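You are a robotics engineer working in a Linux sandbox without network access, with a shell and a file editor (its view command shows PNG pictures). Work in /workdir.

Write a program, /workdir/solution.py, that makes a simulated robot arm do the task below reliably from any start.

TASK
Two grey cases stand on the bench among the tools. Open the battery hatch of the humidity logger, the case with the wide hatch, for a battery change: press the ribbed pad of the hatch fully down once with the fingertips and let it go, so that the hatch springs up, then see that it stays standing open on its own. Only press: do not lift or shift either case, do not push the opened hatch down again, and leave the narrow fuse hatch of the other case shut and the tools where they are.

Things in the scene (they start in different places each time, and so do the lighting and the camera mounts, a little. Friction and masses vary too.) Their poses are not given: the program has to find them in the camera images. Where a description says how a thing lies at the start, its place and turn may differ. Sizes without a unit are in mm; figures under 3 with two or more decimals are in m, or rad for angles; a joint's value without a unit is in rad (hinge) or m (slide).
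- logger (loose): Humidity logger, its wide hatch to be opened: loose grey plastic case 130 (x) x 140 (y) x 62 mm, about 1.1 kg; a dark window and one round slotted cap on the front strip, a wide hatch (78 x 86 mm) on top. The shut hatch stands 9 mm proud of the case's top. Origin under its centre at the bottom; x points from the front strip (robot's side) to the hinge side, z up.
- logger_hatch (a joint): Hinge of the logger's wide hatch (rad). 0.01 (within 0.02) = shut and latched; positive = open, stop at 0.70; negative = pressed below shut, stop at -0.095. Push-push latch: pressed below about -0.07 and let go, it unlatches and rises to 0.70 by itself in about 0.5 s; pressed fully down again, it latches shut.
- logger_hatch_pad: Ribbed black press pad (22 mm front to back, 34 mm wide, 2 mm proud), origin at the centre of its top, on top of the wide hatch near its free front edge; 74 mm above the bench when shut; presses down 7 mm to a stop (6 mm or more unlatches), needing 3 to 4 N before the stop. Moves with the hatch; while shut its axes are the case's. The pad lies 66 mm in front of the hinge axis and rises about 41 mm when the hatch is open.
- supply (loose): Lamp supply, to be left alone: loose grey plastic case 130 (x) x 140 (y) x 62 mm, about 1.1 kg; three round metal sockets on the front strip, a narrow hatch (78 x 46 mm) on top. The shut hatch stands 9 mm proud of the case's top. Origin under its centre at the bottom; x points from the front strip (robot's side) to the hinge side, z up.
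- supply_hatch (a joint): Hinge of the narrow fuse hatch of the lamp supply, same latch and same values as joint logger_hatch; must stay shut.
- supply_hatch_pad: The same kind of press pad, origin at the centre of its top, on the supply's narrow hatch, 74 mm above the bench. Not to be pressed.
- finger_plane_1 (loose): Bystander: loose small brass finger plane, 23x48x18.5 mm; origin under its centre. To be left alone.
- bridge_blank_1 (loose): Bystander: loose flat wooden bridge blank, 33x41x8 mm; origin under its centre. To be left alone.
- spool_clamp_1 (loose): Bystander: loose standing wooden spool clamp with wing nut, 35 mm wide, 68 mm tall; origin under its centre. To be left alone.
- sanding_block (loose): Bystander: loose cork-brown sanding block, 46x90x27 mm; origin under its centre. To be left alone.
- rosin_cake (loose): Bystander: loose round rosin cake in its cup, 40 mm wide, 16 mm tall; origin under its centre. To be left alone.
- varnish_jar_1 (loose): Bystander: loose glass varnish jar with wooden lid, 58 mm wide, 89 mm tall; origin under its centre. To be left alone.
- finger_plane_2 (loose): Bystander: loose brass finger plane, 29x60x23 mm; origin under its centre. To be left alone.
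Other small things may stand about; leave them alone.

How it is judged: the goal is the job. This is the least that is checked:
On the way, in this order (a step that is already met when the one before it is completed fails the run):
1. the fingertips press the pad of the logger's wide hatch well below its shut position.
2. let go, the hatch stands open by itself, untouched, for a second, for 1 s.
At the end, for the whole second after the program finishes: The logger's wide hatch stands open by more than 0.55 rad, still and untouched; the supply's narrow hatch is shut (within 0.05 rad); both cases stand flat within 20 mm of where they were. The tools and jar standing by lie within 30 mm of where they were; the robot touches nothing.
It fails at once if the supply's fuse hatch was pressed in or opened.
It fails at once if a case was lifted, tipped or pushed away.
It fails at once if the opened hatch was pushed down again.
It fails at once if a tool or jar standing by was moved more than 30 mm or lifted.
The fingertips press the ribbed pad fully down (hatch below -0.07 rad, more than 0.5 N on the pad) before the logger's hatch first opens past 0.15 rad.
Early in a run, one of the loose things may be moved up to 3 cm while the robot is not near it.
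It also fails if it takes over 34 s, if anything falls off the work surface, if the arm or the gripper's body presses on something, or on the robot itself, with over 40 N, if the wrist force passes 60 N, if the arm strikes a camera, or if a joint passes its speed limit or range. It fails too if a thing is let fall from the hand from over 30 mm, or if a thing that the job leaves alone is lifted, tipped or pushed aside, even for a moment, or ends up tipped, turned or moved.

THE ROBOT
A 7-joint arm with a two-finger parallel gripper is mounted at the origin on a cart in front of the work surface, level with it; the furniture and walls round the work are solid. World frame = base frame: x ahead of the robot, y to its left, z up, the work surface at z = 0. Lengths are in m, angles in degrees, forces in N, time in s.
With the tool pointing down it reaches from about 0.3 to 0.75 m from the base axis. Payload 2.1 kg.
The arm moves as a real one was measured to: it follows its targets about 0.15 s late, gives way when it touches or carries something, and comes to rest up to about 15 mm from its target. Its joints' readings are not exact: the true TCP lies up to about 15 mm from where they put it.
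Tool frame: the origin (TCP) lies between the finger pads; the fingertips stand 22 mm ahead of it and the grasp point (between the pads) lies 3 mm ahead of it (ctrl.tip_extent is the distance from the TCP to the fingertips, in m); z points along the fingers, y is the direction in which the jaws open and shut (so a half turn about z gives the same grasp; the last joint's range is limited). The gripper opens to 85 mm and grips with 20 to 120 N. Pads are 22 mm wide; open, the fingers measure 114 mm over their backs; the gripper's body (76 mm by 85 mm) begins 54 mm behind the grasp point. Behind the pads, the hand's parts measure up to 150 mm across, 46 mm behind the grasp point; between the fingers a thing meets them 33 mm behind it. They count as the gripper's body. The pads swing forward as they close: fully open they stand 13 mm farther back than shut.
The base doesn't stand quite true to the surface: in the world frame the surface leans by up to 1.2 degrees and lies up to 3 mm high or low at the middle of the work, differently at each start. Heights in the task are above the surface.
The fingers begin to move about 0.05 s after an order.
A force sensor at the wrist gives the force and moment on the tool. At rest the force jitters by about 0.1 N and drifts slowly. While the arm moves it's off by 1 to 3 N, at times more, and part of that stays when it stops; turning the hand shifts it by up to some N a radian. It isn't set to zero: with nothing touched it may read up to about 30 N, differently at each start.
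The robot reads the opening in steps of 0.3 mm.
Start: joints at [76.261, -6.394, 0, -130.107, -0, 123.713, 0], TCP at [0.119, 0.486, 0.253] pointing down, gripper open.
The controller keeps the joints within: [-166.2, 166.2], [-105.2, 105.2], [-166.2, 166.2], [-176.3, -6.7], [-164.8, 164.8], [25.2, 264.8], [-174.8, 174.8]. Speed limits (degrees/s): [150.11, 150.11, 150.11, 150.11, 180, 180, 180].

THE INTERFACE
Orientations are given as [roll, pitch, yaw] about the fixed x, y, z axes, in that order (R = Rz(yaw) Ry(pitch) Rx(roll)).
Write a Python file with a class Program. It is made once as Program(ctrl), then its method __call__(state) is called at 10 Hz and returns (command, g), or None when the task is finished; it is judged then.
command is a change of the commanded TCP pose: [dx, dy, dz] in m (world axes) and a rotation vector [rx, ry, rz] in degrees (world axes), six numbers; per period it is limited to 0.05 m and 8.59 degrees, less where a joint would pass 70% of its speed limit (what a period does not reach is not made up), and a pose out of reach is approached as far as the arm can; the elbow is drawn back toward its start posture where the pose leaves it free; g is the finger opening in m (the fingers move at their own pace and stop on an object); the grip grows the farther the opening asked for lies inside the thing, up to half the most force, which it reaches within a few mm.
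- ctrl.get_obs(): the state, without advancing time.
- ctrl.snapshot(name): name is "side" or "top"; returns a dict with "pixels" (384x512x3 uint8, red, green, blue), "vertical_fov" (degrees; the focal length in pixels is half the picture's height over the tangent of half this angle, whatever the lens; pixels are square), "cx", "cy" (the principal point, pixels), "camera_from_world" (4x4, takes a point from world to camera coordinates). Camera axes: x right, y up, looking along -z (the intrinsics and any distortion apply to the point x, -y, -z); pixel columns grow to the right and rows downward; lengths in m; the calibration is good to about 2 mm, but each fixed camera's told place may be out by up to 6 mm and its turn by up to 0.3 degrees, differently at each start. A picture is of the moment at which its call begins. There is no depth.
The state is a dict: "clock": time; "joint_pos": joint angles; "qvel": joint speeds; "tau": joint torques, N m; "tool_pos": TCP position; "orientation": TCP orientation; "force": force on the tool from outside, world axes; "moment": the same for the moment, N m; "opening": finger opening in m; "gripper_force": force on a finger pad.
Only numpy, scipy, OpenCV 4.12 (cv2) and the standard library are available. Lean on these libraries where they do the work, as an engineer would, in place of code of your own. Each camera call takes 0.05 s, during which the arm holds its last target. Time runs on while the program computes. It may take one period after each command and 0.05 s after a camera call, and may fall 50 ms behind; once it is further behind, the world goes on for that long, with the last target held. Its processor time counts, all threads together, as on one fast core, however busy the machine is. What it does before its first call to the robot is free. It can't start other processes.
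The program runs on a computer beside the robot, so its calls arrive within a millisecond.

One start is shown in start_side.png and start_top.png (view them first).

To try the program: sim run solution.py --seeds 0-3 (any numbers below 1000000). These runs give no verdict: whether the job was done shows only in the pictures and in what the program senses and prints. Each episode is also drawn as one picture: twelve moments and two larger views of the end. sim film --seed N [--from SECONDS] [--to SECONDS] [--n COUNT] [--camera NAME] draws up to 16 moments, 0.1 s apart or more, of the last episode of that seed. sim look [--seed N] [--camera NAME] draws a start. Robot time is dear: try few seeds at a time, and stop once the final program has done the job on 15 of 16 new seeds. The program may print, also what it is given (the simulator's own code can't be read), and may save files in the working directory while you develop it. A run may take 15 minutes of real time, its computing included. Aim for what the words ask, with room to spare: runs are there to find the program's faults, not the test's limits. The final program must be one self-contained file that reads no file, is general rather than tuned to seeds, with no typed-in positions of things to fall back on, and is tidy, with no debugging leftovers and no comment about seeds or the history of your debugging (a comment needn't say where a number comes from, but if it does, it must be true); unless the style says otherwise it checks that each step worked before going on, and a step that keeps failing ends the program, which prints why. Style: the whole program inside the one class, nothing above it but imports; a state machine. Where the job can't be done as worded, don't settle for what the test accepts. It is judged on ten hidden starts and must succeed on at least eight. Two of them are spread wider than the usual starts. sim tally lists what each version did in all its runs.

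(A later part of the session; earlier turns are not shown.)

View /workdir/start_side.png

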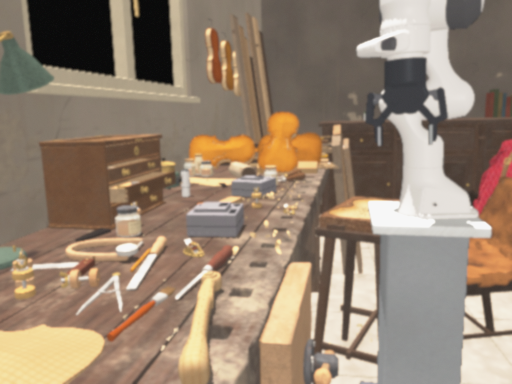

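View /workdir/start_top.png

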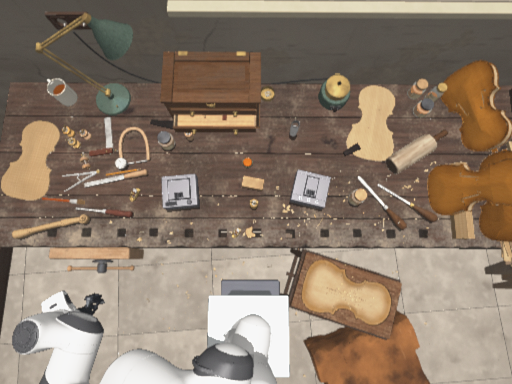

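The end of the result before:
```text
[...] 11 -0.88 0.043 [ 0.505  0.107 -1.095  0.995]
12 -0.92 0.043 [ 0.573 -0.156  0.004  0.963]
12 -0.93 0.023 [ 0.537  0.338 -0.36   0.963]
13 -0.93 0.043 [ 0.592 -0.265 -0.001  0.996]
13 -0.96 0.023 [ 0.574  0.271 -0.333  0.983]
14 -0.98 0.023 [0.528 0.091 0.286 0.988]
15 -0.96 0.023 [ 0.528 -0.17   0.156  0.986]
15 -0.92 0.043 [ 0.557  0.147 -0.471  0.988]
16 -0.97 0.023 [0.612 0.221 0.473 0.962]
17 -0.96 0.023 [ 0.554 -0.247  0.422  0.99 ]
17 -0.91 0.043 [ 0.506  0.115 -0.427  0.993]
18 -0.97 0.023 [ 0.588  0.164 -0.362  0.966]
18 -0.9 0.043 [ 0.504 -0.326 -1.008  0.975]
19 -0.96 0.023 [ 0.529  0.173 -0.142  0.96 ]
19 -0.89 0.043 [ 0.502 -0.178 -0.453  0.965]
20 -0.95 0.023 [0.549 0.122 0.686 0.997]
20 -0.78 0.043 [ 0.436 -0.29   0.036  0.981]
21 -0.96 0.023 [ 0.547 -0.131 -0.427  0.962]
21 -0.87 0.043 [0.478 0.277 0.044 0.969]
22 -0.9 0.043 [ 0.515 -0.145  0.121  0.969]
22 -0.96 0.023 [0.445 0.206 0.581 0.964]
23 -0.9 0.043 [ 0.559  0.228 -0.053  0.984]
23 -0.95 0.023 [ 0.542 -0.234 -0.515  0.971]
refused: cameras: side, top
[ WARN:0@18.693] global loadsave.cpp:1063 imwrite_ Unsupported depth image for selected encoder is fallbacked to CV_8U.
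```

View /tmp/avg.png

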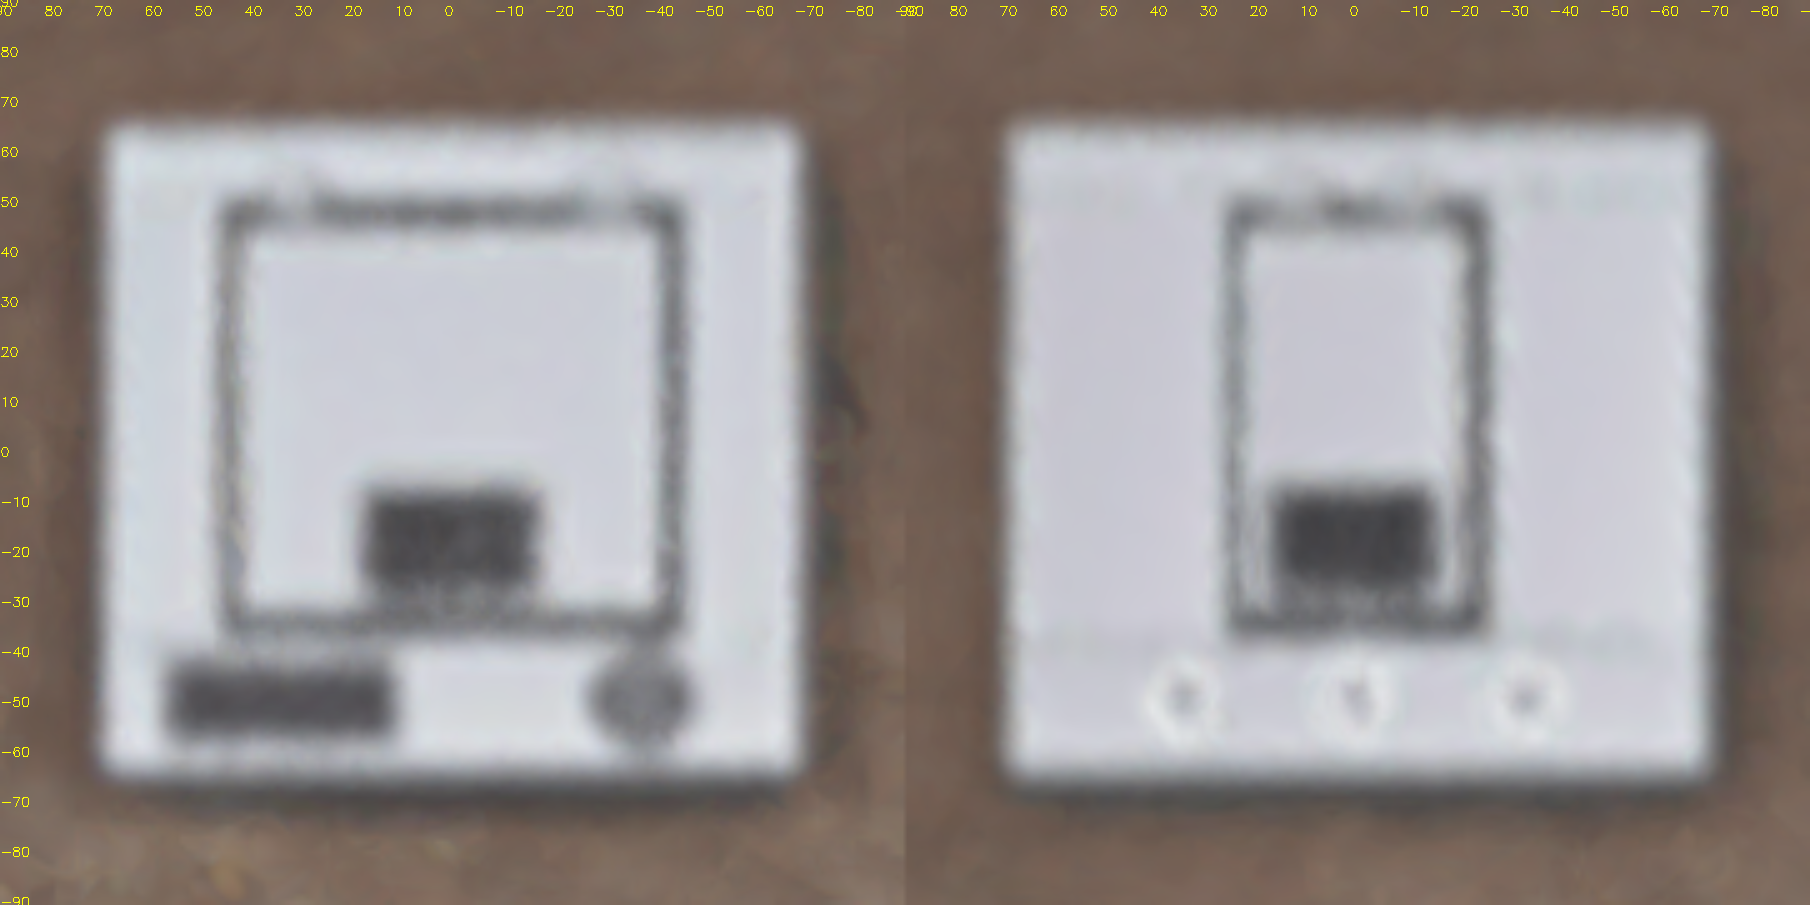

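```bash
cd /workdir; cat > dev/cap.py <<'E'
import pickle,cv2,numpy as np
from scipy.spatial.transform import Rotation as R
log,sh=pickle.load(open('dev/probe.pkl','rb')); cam=sh[0]['top']
def proj(P):
    T=cam['camera_from_world']; q=P@T[:3,:3].T+T[:3,3]; f=192/np.tan(np.radians(cam['vertical_fov']/2))
    return np.stack([cam['cx']+f*q[...,0]/-q[...,2],cam['cy']-f*q[...,1]/-q[...,2]],-1).astype('f4')
rows=[]
for H in (.32,.34,.36):
  row=[]
  for s in sh[1:]:
    st=s['st']; r=R.from_euler('xyz',st['orientation'],degrees=True)
    a=np.arange(.07,-.0701,-.001); X,Y=np.meshgrid(a,a,indexing='ij')
    n=r.apply([0,0,1]); c=st['tool_pos']-H*n
    ex=np.cross([0,1,0],-n); ex/=np.linalg.norm(ex); ey=np.cross(-n,ex)
    P=c+X[...,None]*ex+Y[...,None]*ey
    I=cv2.remap(s['top']['pixels'][...,::-1].copy(),proj(P),None,cv2.INTER_CUBIC); I=cv2.resize(I,None,fx=1.5,fy=1.5)
    cv2.circle(I,(105,105),54,(0,0,255)); row.append(I)
  rows.append(np.hstack(row))
cv2.imwrite('/tmp/cap.png',np.vstack(rows))
for st,p in log[40:72]: print(round(st['clock'],2),np.round(p*1e3,1),np.round(st['tool_pos']*1e3,1),np.round(st['force'],2))
E
python3 dev/cap.py
```

View /tmp/cap.png

```text
4.2 [500. 200. 150.] [501.7 198.9 146.9] [-1.18 -4.67 -2.28]
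4.3 [500. 200. 150.] [501.6 199.1 146.8] [-1.16 -4.44 -2.13]
4.4 [500. 200. 150.] [501.5 199.3 146.7] [-1.24 -4.47 -2.  ]
4.6 [500. 200. 150.] [501.4 199.4 146.6] [-1.02 -4.62 -2.3 ]
4.7 [500. 175. 150.] [501.4 199.2 146.6] [-1.61 -3.53 -2.37]
4.8 [500. 150. 150.] [503.6 190.9 146.2] [-1.39 -1.55 -1.31]
4.9 [500. 125. 150.] [506.7 166.3 144.9] [-0.97 -2.87 -2.33]
5.0 [500. 100. 150.] [508.4 134.3 144.4] [-1.43 -5.59 -1.29]
5.1 [500.  75. 150.] [507.6 105.5 145.2] [-0.71 -4.45 -2.21]
5.2 [500.  50. 150.] [505.5  81.4 146.5] [-1.42 -4.24 -1.73]
5.3 [500.  25. 150.] [503.6  58.2 147.4] [-1.52 -4.68 -1.51]
5.4 [500.   0. 150.] [502.6  33.5 147.8] [-1.59 -4.8  -2.86]
5.5 [500. -25. 150.] [502.1   7.8 147.9] [-1.2  -5.05 -1.89]
5.6 [500. -50. 150.] [501.7 -17.9 147.9] [-0.72 -3.49 -2.88]
5.7 [500. -75. 150.] [500.6 -43.1 148.2] [-1.39 -4.69 -2.84]
5.8 [ 500. -100.  150.] [498.5 -67.9 148.5] [-0.5  -4.21 -2.5 ]
5.9 [ 500. -125.  150.] [495.7 -92.5 149.2] [-1.82 -3.77 -2.62]
6.0 [ 500. -150.  150.] [ 493.5 -116.9  151.2] [-2.22 -5.44 -1.5 ]
6.1 [ 500. -175.  150.] [ 492.7 -141.3  153.2] [-1.41 -3.84 -1.68]
6.2 [ 500. -200.  150.] [ 492.7 -165.9  153.9] [-1.64 -3.32 -1.42]
6.3 [ 500. -200.  150.] [ 493.1 -190.4  153.6] [-0.6  -5.86 -2.49]
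6.4 [ 500. -200.  150.] [ 493.7 -206.5  152. ] [-1.31 -6.13 -1.55]
6.5 [ 500. -200.  150.] [ 495.5 -207.   149.9] [-0.87 -5.83 -2.56]
6.6 [ 500. -200.  150.] [ 497.9 -201.2  148.9] [-0.95 -3.85 -2.69]
6.7 [ 500. -200.  150.] [ 499.1 -198.7  148.9] [-1.13 -4.35 -1.92]
6.8 [ 500. -200.  150.] [ 498.8 -199.8  148.9] [-1.18 -4.3  -2.6 ]
6.9 [ 500. -200.  150.] [ 498.4 -201.   148.8] [-1.07 -4.68 -2.21]
7.0 [ 500. -200.  150.] [ 498.5 -201.   148.7] [-0.92 -4.56 -2.04]
7.1 [ 500. -200.  150.] [ 498.8 -200.4  148.6] [-1.09 -4.51 -2.01]
7.2 [ 500. -200.  150.] [ 499.1 -199.9  148.5] [-1.22 -4.58 -2.12]
7.4 [ 500. -200.  150.] [ 499.2 -200.   148.4] [-1.06 -4.8  -2.02]
7.5 [ 500. -200.  150.] [ 499.2 -199.9  148.4] [-1.14 -4.37 -1.74]
```

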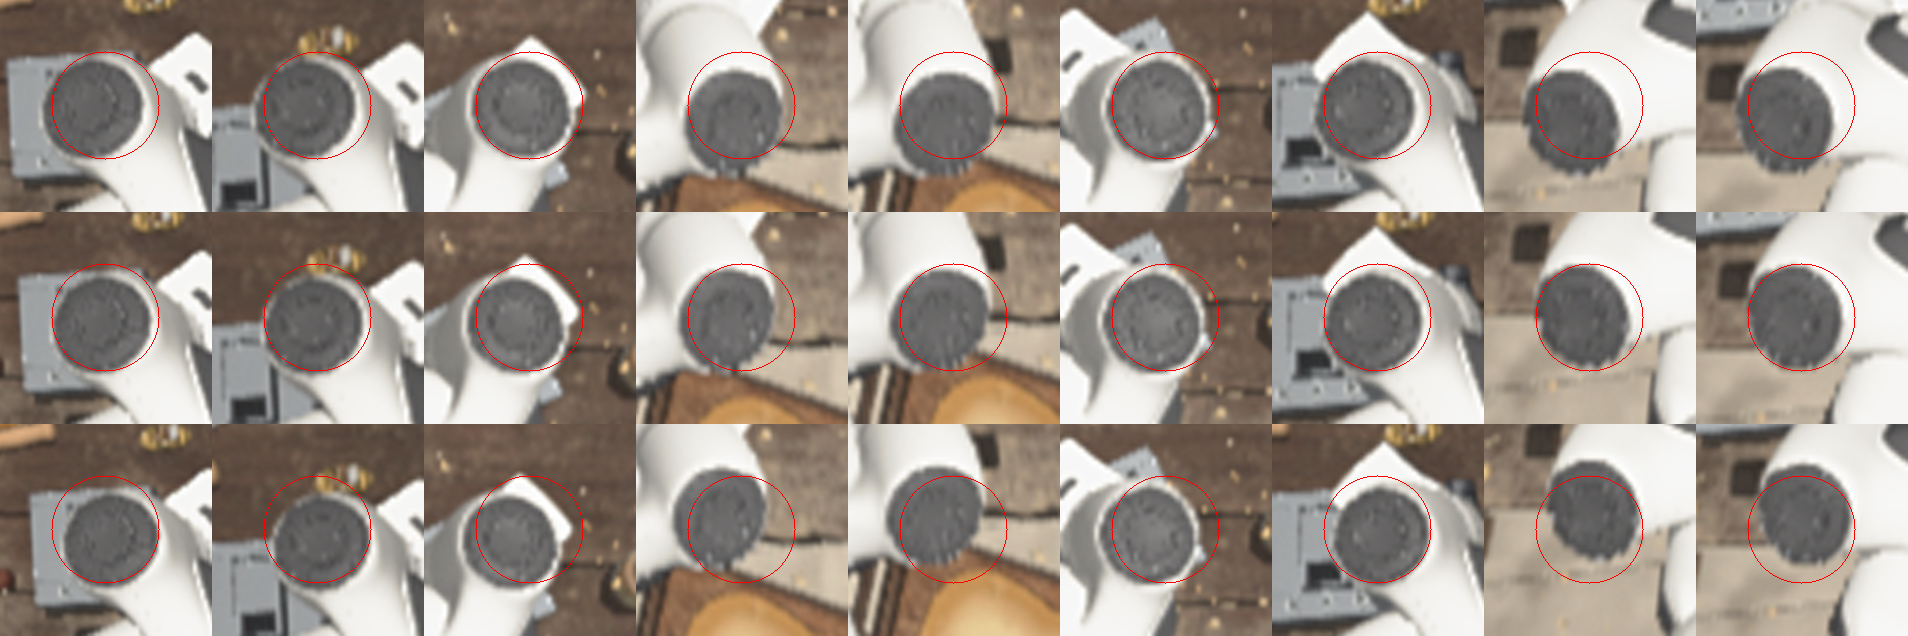

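```bash
cd /workdir; cat > solution.py <<'E'
import cv2
import numpy as np
from scipy.optimize import least_squares
from scipy.spatial.transform import Rotation


class Program:
    """Opens the humidity logger's push-push hatch with one press of the shut fingers.

    A state machine: survey -> watch -> align -> descend -> press -> release
    -> withdraw -> inspect. Each state is a method that returns the period's command.
    """

    PERIOD = 0.1

    # The cases, in their own frame (m, rad).
    CASE_TOP = 0.062
    HATCH_TOP = 0.071
    HINGE_X = 0.047
    PAD = np.array([HINGE_X - 0.066, 0.0, 0.074])
    HATCH_HALF_WIDTH = {"logger": 0.043, "supply": 0.023}
    OPEN_ANGLE = 0.70

    # The dark round cap on top of the wrist, on the tool's axis (m).
    CAP_BEHIND_TCP = 0.338
    CAP_RADIUS = 0.032

    # Vision.
    SEARCH_X = (0.20, 0.90)
    SEARCH_Y = (-0.65, 0.65)
    SEARCH_CELL = 0.004
    MIN_CASE_MATCH = 0.6
    MIN_KIND_LEAD = 0.15
    MIN_CAP_MATCH = 0.3
    EARLY_TIME = 7.0            # until then, things on the bench may still be moved

    # Motion (m, rad, s).
    TRAVEL_HEIGHT = 0.20
    LOOKOUT_RADIUS = 0.42
    LOOKOUT_SWING = np.radians(45)
    HOVER_GAP = 0.035           # fingertips above the pad
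    MAX_OVERTRAVEL = 0.035      # fingertips below where the pad is expected
    TRAVEL_SPEED = 0.30
    TURN_SPEED = np.radians(50)
    DESCENT_SPEED = 0.015
    PRESS_SPEED = 0.007
    FEEDBACK_GAIN = 0.25

    # Forces (N).
    TOUCH_FORCE = 1.8
    STOP_FORCE = 8.5
    COLLISION_FORCE = 20.0

    MAX_LOOKS = 6
    MAX_PRESSES = 2
    LAST_PRESS_TIME = 21.0
    TIME_LIMIT = 32.5

    def __init__(self, ctrl):
        self.ctrl = ctrl
        self.templates = self.make_templates()
        self.obs = ctrl.get_obs()
        self.start_bearing = np.arctan2(self.obs["tool_pos"][1], self.obs["tool_pos"][0])
        self.force_zero = np.array(self.obs["force"])
        self.case = None                # the logger's x, y, yaw
        self.hand_error = np.zeros(3)   # hand as seen minus hand as read from the joints
        self.presses = 0
        self.touch_height = None
        self.plan = []                  # poses (x, y, z, yaw) still to be commanded
        self.trail = []                 # the two poses commanded last
        self.restart_from_here()
        self.enter(self.survey)

    def __call__(self, state):
        self.obs = state
        if state["clock"] > self.TIME_LIMIT:
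            return self.stop(f"out of time in state {self.state.__name__}")
        if np.linalg.norm(self.force()) > self.COLLISION_FORCE and self.state != self.release:
            return self.stop(f"unexpected force in state {self.state.__name__}")
        command = self.state()
        return None if command is None else (command, 0.0)

    def enter(self, state):
        self.state = state
        self.looks = 0
        self.samples = []

    def look_again(self, reason):
        """Hold still for another picture, or give up after too many."""
        self.looks += 1
        return self.follow() if self.looks < self.MAX_LOOKS else self.stop(reason)

    @staticmethod
    def stop(reason):
        print(f"Stopped: {reason}.")

    # ------------------------------------------------------------------ states

    def survey(self):
        """Find the logger and set off for a lookout beside it."""
        self.case = self.find_logger(self.ctrl.snapshot("top"))
        if self.case is None:
            return self.look_again("the logger was not found")
        self.move_to(self.lookout_pose())
        self.enter(self.watch)
        return self.follow()

    def watch(self):
        """From the lookout, see that the logger stands still, then move over its pad."""
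        if self.plan or self.obs["clock"] < self.EARLY_TIME:
            return self.follow()
        case = self.find_logger(self.ctrl.snapshot("top"))
        if case is None:
            return self.look_again("the logger was lost from sight")
        self.samples.append(case)
        if len(self.samples) < 2 or np.linalg.norm((case - self.samples[-2])[:2]) > 0.002:
            return self.look_again("the logger does not stand still")
        self.case = case
        self.move_to(self.hover_pose(self.TRAVEL_HEIGHT))
        self.move_to(self.hover_pose())
        self.enter(self.align)
        return self.follow()

    def align(self):
        """Shift the hand until the camera that saw the pad sees the hand over it."""
        if not self.arrived():
            return self.follow()
        error = self.measure_hand_error(self.ctrl.snapshot("top"))
        if error is None:
            return self.look_again("the wrist was not seen above the logger")
        if np.linalg.norm(error - self.hand_error) > 0.002:
            self.hand_error = error
            self.move_to(self.hover_pose())
            return self.look_again("the hand could not be lined up with the pad")
        self.enter(self.tare)
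        return self.follow()

    def tare(self):
        """Zero the force sensor, at rest and touching nothing."""
        self.samples.append(self.obs["force"])
        if len(self.samples) >= 3:
            self.force_zero = np.mean(self.samples, axis=0)
            self.enter(self.descend)
        return self.follow()

    def descend(self):
        """Lower the fingertips until they touch."""
        if self.force()[2] > self.TOUCH_FORCE:
            self.touch_height = self.tip_height()
            self.enter(self.press)
            return self.press()
        if self.tip_height() < self.PAD[2] - self.MAX_OVERTRAVEL:
            return self.let_go("nothing was touched")
        command = self.follow()
        command[2] = -self.DESCENT_SPEED * self.PERIOD
        return command

    def press(self):
        """Push straight down until the pad rests on its stop under a firm force."""
        height, force = self.tip_height(), self.force()[2]
        travel = self.touch_height - height
        if force > self.STOP_FORCE:
            self.samples.append(height)
            if len(self.samples) >= 3:
                return self.let_go(f"{1000 * travel:.1f} mm past the first touch at {force:.1f} N")
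            return np.zeros(6)
        if travel > 0.015:
            return self.let_go("no stop was felt")
        return np.array([0, 0, -self.PRESS_SPEED * self.PERIOD, 0, 0, 0])

    def let_go(self, outcome):
        self.presses += 1
        print(f"Press {self.presses}: {outcome}.")
        self.restart_from_here()
        self.move_to(np.r_[self.trail[-1][:2], self.TRAVEL_HEIGHT, self.trail[-1][3]])
        self.enter(self.release)
        return self.follow()

    def release(self):
        """Rise straight up, clear of the hatch's swing, then go back to the lookout."""
        if not self.plan:
            if self.tip_height() < self.TRAVEL_HEIGHT - 0.05:
                return self.look_again("the hand did not rise from the pad")
            self.move_to(self.lookout_pose())
            self.enter(self.inspect)
        return self.follow()

    def inspect(self):
        """See that the hatch stays open; press again only if it is seen to be shut."""
        if self.plan:
            return self.follow()
        angle = self.measure_hatch_angle(self.ctrl.snapshot("top"))
        if angle is not None and angle > 0.55:
            self.samples.append(self.obs["clock"])
            if self.samples[-1] - self.samples[0] < 1.2:
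                return self.follow()
            print(f"Done: the hatch stands open by itself at about {angle:.2f} rad.")
            return None
        if angle is None or angle > 0.15 or self.samples or self.looks < 2:
            return self.look_again("the hatch was not seen standing open")
        if self.presses >= self.MAX_PRESSES or self.obs["clock"] > self.LAST_PRESS_TIME:
            return self.stop("the hatch stayed shut")
        self.enter(self.watch)
        return self.follow()

    # ------------------------------------------------------------------ motion

    def force(self):
        return self.obs["force"] - self.force_zero

    def tip_height(self):
        return self.obs["tool_pos"][2] - self.ctrl.tip_extent

    def tool_rotation(self):
        return Rotation.from_euler("xyz", self.obs["orientation"], degrees=True)

    def lookout_pose(self):
        """A pose to the left of the logger, where the arm does not hide it."""
        bearing = min(np.arctan2(self.case[1], self.case[0]) + self.LOOKOUT_SWING,
                      self.start_bearing + 0.2)
        x, y = self.LOOKOUT_RADIUS * np.array([np.cos(bearing), np.sin(bearing)])
        return np.array([x, y, self.TRAVEL_HEIGHT, (bearing + self.case[2]) / 2])

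    def hover_pose(self, height=None):
        """A pose above the pad, with the jaws across the hatch."""
        x, y, yaw = self.case
        pad = Rotation.from_euler("z", yaw).apply(self.PAD) + [x, y, 0]
        if height is None:
            height = pad[2] + self.HOVER_GAP + self.ctrl.tip_extent
        return np.r_[(pad - self.hand_error)[:2], height, yaw]

    def restart_from_here(self):
        here = np.r_[self.obs["tool_pos"], np.radians(self.obs["orientation"][2])]
        self.plan, self.trail = [], [here, here]

    def move_to(self, goal):
        """Add a smooth move, swinging round the base, to the plan."""
        start = self.plan[-1] if self.plan else self.trail[-1]
        duration = max(1.5 * np.linalg.norm((goal - start)[:3]) / self.TRAVEL_SPEED,
                       1.5 * abs(goal[3] - start[3]) / self.TURN_SPEED, 0.5)
        a, b = (np.r_[np.hypot(*p[:2]), np.arctan2(p[1], p[0]), p[2:]] for p in (start, goal))
        for t in np.linspace(0, 1, int(np.ceil(duration / self.PERIOD)) + 1)[1:]:
            radius, bearing, z, yaw = a + (b - a) * t * t * (3 - 2 * t)
            self.plan.append(np.array([radius * np.cos(bearing), radius * np.sin(bearing), z, yaw]))

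    def error_to(self, pose):
        """The shift (m) and turn (degrees) from the tool to a downward-pointing pose."""
        turn = Rotation.from_euler("xyz", [np.pi, 0, pose[3]]) * self.tool_rotation().inv()
        return np.r_[pose[:3] - self.obs["tool_pos"], turn.as_rotvec(degrees=True)]

    def follow(self):
        """The plan's next step, plus feedback against where the lagging arm should be."""
        last = self.trail[-1]
        pose = self.plan.pop(0) if self.plan else last
        step = np.r_[(pose - last)[:3], 0, 0, np.degrees(pose[3] - last[3])]
        error = self.error_to((self.trail[0] + last) / 2)
        self.trail = [last, pose]
        return step + self.FEEDBACK_GAIN * error

    def arrived(self):
        error = self.error_to(self.trail[-1])
        return (not self.plan and np.linalg.norm(error[:2]) < 0.002 and abs(error[2]) < 0.004
                and np.linalg.norm(error[3:]) < 1.5 and np.abs(self.obs["qvel"]).max() < 2.0)

    # ------------------------------------------------------------------ vision

    @staticmethod
    def brightness(shot):
        """The blue channel, in which grey and white stand out best from wood."""
        return shot["pixels"][..., 2].astype(np.float32)

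    @staticmethod
    def focal_length(shot):
        return shot["pixels"].shape[0] / 2 / np.tan(np.radians(shot["vertical_fov"]) / 2)

    def project(self, shot, points):
        """World points to pixel columns and rows."""
        matrix = np.asarray(shot["camera_from_world"])
        p = points @ matrix[:3, :3].T + matrix[:3, 3]
        scale = self.focal_length(shot) / -p[..., 2]
        return np.stack([shot["cx"] + scale * p[..., 0], shot["cy"] - scale * p[..., 1]], axis=-1)

    def plan_view(self, shot, xs, ys, z):
        """The picture resampled on a level plane: rows along xs, columns along ys."""
        points = np.stack(np.meshgrid(xs, ys, [z], indexing="ij"), axis=-1)[:, :, 0]
        pixels = self.project(shot, points).astype(np.float32)
        return cv2.remap(self.brightness(shot), pixels, None, cv2.INTER_LINEAR)

    def pixels_near(self, shot, case, reach):
        """Camera position, rays and brightness of the pixels on a case's top, grown by reach."""
        corners = [[sx * (0.065 + reach), sy * (0.070 + reach), self.CASE_TOP]
                   for sx, sy in ((1, 1), (1, -1), (-1, -1), (-1, 1))]
        corners = Rotation.from_euler("z", case[2]).apply(corners) + [case[0], case[1], 0]
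        mask = np.zeros(shot["pixels"].shape[:2], np.uint8)
        cv2.fillConvexPoly(mask, np.round(self.project(shot, corners)).astype(np.int32), 1)
        rows, cols = np.nonzero(mask)
        rays = np.c_[cols - shot["cx"], shot["cy"] - rows,
                     np.full(len(rows), -self.focal_length(shot))]
        camera = np.linalg.inv(shot["camera_from_world"])
        return camera[:3, 3], rays @ camera[:3, :3].T, self.brightness(shot)[rows, cols]

    def draw_case(self, eye, rays, case, kind, angle=0.0):
        """The brightness expected along each ray for a case with its hatch at an angle."""
        def box(x, y, x0, x1, y0, y1):
            inside = np.minimum(np.minimum(x - x0, x1 - x), np.minimum(y - y0, y1 - y))
            return np.clip(inside / 0.005 + 0.5, 0, 1)

        def paint(shade, cover, value):
            return shade + cover * (value - shade)

        def hit(origin, tilt):
            """Where the rays meet a plane tilted like the hatch, in that plane's axes."""
            axes = Rotation.from_euler("yz", [tilt, case[2]]).as_matrix()
            origin = Rotation.from_euler("z", case[2]).apply(origin) + [case[0], case[1], 0]
            e, d = (eye - origin) @ axes, rays @ axes
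            return e[..., 0] - e[..., 2] * d[:, 0] / d[:, 2], e[..., 1] - e[..., 2] * d[:, 1] / d[:, 2]

        w = self.HATCH_HALF_WIDTH[kind]
        x, y = hit([0, 0, self.CASE_TOP], 0.0)
        shade = 0.25 + 0.75 * box(x, y, -0.065, 0.065, -0.070, 0.070)
        shade = paint(shade, box(x, y, -0.036, 0.050, -w - 0.003, w + 0.003), 0.15)
        if kind == "logger":
            shade = paint(shade, box(x, y, -0.058, -0.043, 0.011, 0.057), 0.2)
            shade = paint(shade, box(np.hypot(x + 0.050, y + 0.038), 0, -1, 0.010, -1, 1), 0.45)
        x, y = hit([self.HINGE_X, 0, self.HATCH_TOP], angle)
        shade = paint(shade, box(x, y, -0.080, -0.002, -w, w), 1.0)
        return paint(shade, box(x, y, -0.077, -0.055, -0.017, 0.017), 0.15)

    def make_templates(self):
        """Plan views of both kinds of case at every turn."""
        axis = np.arange(-24, 25) * self.SEARCH_CELL
        eye = np.stack(np.meshgrid(axis, axis, [1.0], indexing="ij"), axis=-1).reshape(-1, 3)
        down = np.tile([0.0, 0.0, -1.0], (len(eye), 1))
        return [(yaw, self.draw_case(eye, down, (0, 0, yaw), kind)
                 .reshape(len(axis), -1).astype(np.float32))
                for kind in self.HATCH_HALF_WIDTH for yaw in np.radians(np.arange(-120, 121, 8))]

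    @staticmethod
    def standardise(values):
        values = values - values.mean()
        return values / (np.linalg.norm(values) + 1e-9)

    def match(self, view, case, kind, angle=0.0):
        """Correlation between the pixels of a view and the drawing of a case."""
        eye, rays, seen = view
        return self.standardise(seen) @ self.standardise(self.draw_case(eye, rays, case, kind, angle))

    def fit_case(self, shot, guess, kind):
        """Refine a case's pose; also return how well the markings on its top then match."""
        eye, rays, seen = self.pixels_near(shot, guess, 0.012)
        seen = self.standardise(seen)
        case = least_squares(lambda c: self.standardise(self.draw_case(eye, rays, c, kind)) - seen,
                             guess, x_scale=[0.004, 0.004, 0.06], ftol=1e-4, max_nfev=20).x
        return case, self.match(self.pixels_near(shot, case, -0.006), case, kind)

    def find_logger(self, shot):
        """The pose of the case whose markings are clearly the logger's, or None."""
        xs = np.arange(*self.SEARCH_X, self.SEARCH_CELL)
        ys = np.arange(*self.SEARCH_Y, self.SEARCH_CELL)
        view = self.plan_view(shot, xs, ys, self.CASE_TOP)
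        scores = np.array([cv2.matchTemplate(view, template, cv2.TM_CCOEFF_NORMED)
                           for _, template in self.templates])
        peaks, half = scores.max(axis=0), len(self.templates[0][1]) // 2
        best, best_match = None, self.MIN_CASE_MATCH
        for _ in range(3):
            col, row = cv2.minMaxLoc(peaks)[3]
            cv2.circle(peaks, (col, row), half, -1, cv2.FILLED)
            guess = [xs[row + half], ys[col + half], self.templates[scores[:, row, col].argmax()][0]]
            case, as_logger = self.fit_case(shot, guess, "logger")
            if as_logger > best_match and (
                    as_logger - self.fit_case(shot, guess, "supply")[1] > self.MIN_KIND_LEAD):
                best, best_match = case, as_logger
        return best

    def measure_hand_error(self, shot):
        """Level offset of the wrist's cap from where the joints put it, or None."""
        cap = self.obs["tool_pos"] - self.tool_rotation().apply([0, 0, self.CAP_BEHIND_TCP])
        cell, half, reach = 0.001, 40, 30
        axis = np.arange(-half - reach, half + reach + 1) * cell
        view = self.plan_view(shot, cap[0] + axis, cap[1] + axis, cap[2])
        inner = axis[reach:-reach]
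        past_rim = (np.hypot(*np.meshgrid(inner, inner)) - self.CAP_RADIUS) / 0.003
        rim = (past_rim * np.exp(-past_rim ** 2 / 2)).astype(np.float32)
        _, score, _, (col, row) = cv2.minMaxLoc(cv2.matchTemplate(view, rim, cv2.TM_CCOEFF_NORMED))
        if score < self.MIN_CAP_MATCH:
            return None
        return np.array([row - reach, col - reach, 0]) * cell

    def measure_hatch_angle(self, shot):
        """The hatch angle that best explains the picture of the logger's top, or None."""
        view = self.pixels_near(shot, self.case, -0.006)
        score, angle = max((self.match(view, self.case, "logger", angle), angle)
                           for angle in np.linspace(0, self.OPEN_ANGLE + 0.1, 17))
        return angle if score > self.MIN_CASE_MATCH else None
E
cat > dev/vis.py <<'E'
import sys,pickle,cv2,numpy as np,time,glob
sys.path.insert(0,'.')
from solution import Program
log,sh=pickle.load(open('dev/probe.pkl','rb'))
class C:
    tip_extent=.022
    def get_obs(s): return sh[0]['st']
p=Program(C())
of=p.fit_case; rec=[]
def fc(shot,g,k):
    r=of(shot,g,k)
    if k=='logger': rec.append((round(r[1],2),round(of(shot,g,'supply')[1],2)))
    return r
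p.fit_case=fc
for f in sorted(glob.glob('dev/look_top_*.png'),key=lambda f:int(f.split('_')[-1][:-4])):
    s=dict(sh[0]['top']); s['pixels']=cv2.imread(f)[...,::-1]; rec.clear(); t=time.time()
    c=p.find_logger(s); print(f[13:-4],None if c is None else np.round(c,3),np.array(rec).tolist(),round(time.time()-t,2))
if len(sys.argv)<2:
  for s in sh[1:]:
    p.obs=s['st']; print(p.measure_hand_error(s['top']))
E
python3 dev/vis.py
```

```text
0 [ 0.593  0.065 -0.413] [[0.45, 0.94], [0.93, 0.48], [0.16, 0.06]] 0.14
1 [ 0.526 -0.225  0.445] [[0.94, 0.45], [0.45, 0.94], [0.04, 0.06]] 0.13
2 [0.495 0.273 0.021] [[0.45, 0.93], [0.85, 0.4], [0.11, 0.1]] 0.13
3 [ 0.549 -0.254  0.309] [[0.45, 0.9], [0.91, 0.47], [0.12, 0.06]] 0.13
4 [ 0.575  0.228 -0.002] [[0.93, 0.45], [0.51, 0.96], [0.13, 0.14]] 0.13
5 [ 0.418 -0.168 -0.1  ] [[0.42, 0.89], [0.85, 0.48], [0.09, 0.09]] 0.13
6 [ 0.647  0.094 -0.532] [[0.45, 0.91], [0.91, 0.47], [0.1, 0.11]] 0.13
7 [ 0.527 -0.14   0.027] [[0.46, 0.94], [0.91, 0.53], [0.08, 0.08]] 0.12
8 [0.451 0.29  0.58 ] [[0.49, 0.92], [0.91, 0.52], [0.07, 0.05]] 0.13
9 [ 0.638 -0.139  0.495] [[0.48, 0.9], [0.86, 0.43], [0.1, 0.09]] 0.13
10 [ 0.619  0.171 -0.31 ] [[0.45, 0.91], [0.88, 0.44], [0.06, 0.02]] 0.13
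11 [ 0.506  0.107 -1.094] [[0.92, 0.47], [0.42, 0.9], [0.2, 0.08]] 0.12
12 [ 0.573 -0.157 -0.01 ] [[0.38, 0.89], [0.85, 0.51], [0.07, 0.11]] 0.15
13 [ 0.592 -0.265 -0.004] [[0.94, 0.45], [0.43, 0.93], [0.12, 0.05]] 0.12
14 [ 0.552 -0.215  0.343] [[0.46, 0.93], [0.92, 0.46], [0.05, -0.01]] 0.13
15 [ 0.558  0.147 -0.469] [[0.42, 0.92], [0.94, 0.46], [0.06, 0.09]] 0.12
16 [ 0.456 -0.195 -0.175] [[0.47, 0.88], [0.9, 0.48], [0.12, 0.11]] 0.13
17 [ 0.506  0.115 -0.424] [[0.43, 0.92], [0.94, 0.46], [0.15, 0.08]] 0.13
18 [ 0.505 -0.327 -1.011] [[0.43, 0.89], [0.9, 0.51], [0.1, 0.05]] 0.14
19 [ 0.503 -0.179 -0.456] [[0.4, 0.87], [0.87, 0.5], [0.06, 0.02]] 0.13
20 [ 0.436 -0.29   0.023] [[0.38, 0.86], [0.89, 0.42], [-0.07, -0.05]] 0.13
21 [0.479 0.277 0.04 ] [[0.43, 0.88], [0.9, 0.46], [0.08, 0.11]] 0.13
22 [ 0.516 -0.146  0.118] [[0.86, 0.47], [0.45, 0.91], [0.04, 0.11]] 0.13
23 [ 0.56   0.228 -0.053] [[0.37, 0.86], [0.89, 0.43], [0.12, 0.09]] 0.13
[-0.005  0.003  0.   ]
[-0.006  0.003  0.   ]
[-0.005  0.009  0.   ]
[-0.002  0.009  0.   ]
[-0.003  0.008  0.   ]
[-0.004  0.009  0.   ]
[-0.004  0.003  0.   ]
[-0.003  0.009  0.   ]
[-0.002  0.006  0.   ]
```

```bash
cd /workdir; cat > dev/rec_tail.py <<'E'

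import pickle, os
_P=Program
class _C:
    def __init__(s,c): s.c=c; s.tip_extent=c.tip_extent; s.shots=[]; s.p=None
    def get_obs(s): return s.c.get_obs()
    def snapshot(s,n):
        r=s.c.snapshot(n); s.shots.append((n,s.p.state.__name__,s.p.obs,r)); return r
class Program:
    def __init__(s,c):
        s.c=_C(c); s.p=_P(s.c); s.c.p=s.p; s.log=[]; s.last=None; s.n=0
    def __call__(s,st):
        p=s.p; name=p.state.__name__
        r=p(st); new=p.state.__name__; s.n+=1
        s.log.append((name,st,None if r is None else r[0],p.force(),p.case,p.hand_error))
        if new!=name: print(f"{st['clock']:.1f} -> {new}",np.round(p.case,4),p.hand_error[:2])
        if s.n==1 or (new!=name and new in('tare',)) or (new=='press' and len(p.samples)==1): s.c.snapshot('side')
        if new=='press' and len(p.samples)==1: s.c.snapshot('top')
        if new=='watch' and not p.plan and st['clock']<p.EARLY_TIME and s.n%5==0: s.c.snapshot('top')
        if r is None:
            s.c.snapshot('side')
            k=len([f for f in os.listdir('dev') if f.startswith('run_')])
            fn=f"dev/run_{k:03d}_{os.getpid()}.pkl"; print(fn); pickle.dump((s.log,s.c.shots),open(fn,'wb'))
        return r
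E
cat solution.py dev/rec_tail.py > dev/rec.py; sim run dev/rec.py --seeds 1-2
python3 -c "
import numpy as np,pickle
log,sh=pickle.load(open('dev/probe.pkl','rb'))
from scipy.spatial.transform import Rotation as R
for s in sh[:3]:
  q=np.radians(s['st']['joint_pos']);T=np.eye(4)
  for (a,d,al),t in zip([(0,.333,0),(0,0,-90),(0,.316,90),(.0825,0,90),(-.0825,.384,-90),(0,0,90),(.088,0,90)],q):
    A=np.eye(4);A[:3,:3]=R.from_euler('x',al,degrees=True).as_matrix();A[0,3]=a;B=np.eye(4);B[:3,:3]=R.from_euler('z',t).as_matrix();B[2,3]=d;T=T@A@B
  print(np.linalg.inv(T)@np.r_[s['st']['tool_pos'],1])
"
```

```text
seed 1: ran (24.32 s, 0.17 s of it while the program computed)
  peaks (forces smoothed over 0.04 s; joint_speed as a share of its limit): {'wrist_N': 9.42, 'joint_speed': 0.3}
  printed:
    0.0 -> watch [ 0.5256 -0.2251  0.4449] [0. 0.]
    7.3 -> align [ 0.5255 -0.2251  0.4449] [0. 0.]
    13.9 -> tare [ 0.5255 -0.2251  0.4449] [-0.006  0.011]
    14.3 -> descend [ 0.5255 -0.2251  0.4449] [-0.006  0.011]
    16.8 -> press [ 0.5255 -0.2251  0.4449] [-0.006  0.011]
    Press 1: 6.7 mm past the first touch at 9.2 N.
    18.9 -> release [ 0.5255 -0.2251  0.4449] [-0.006  0.011]
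    19.5 -> inspect [ 0.5255 -0.2251  0.4449] [-0.006  0.011]
    Done: the hatch stands open by itself at about 0.70 rad.
    dev/run_001_1665.pkl
seed 2: ran (14.37 s, 0.12 s of it while the program computed)
  peaks (forces smoothed over 0.04 s; joint_speed as a share of its limit): {'wrist_N': 2.11, 'joint_speed': 0.32}
  printed:
    0.0 -> watch [0.5146 0.2853 0.0115] [0. 0.]
    7.3 -> align [0.5146 0.2853 0.0117] [0. 0.]
    Stopped: the wrist was not seen above the logger.
    dev/run_000_1666.pkl
seed 1 drawn, picture: /workdir/pics/film_3_1.png
seed 2 drawn, picture: /workdir/pics/film_3_2.png
2 run
[-8.67361738e-17 -8.32667268e-16  2.58400000e-01  1.00000000e+00]
[-3.88578059e-16 -8.10115863e-16  2.58400000e-01  1.00000000e+00]
[-3.33066907e-16 -7.50267903e-16  2.58400000e-01  1.00000000e+00]
```

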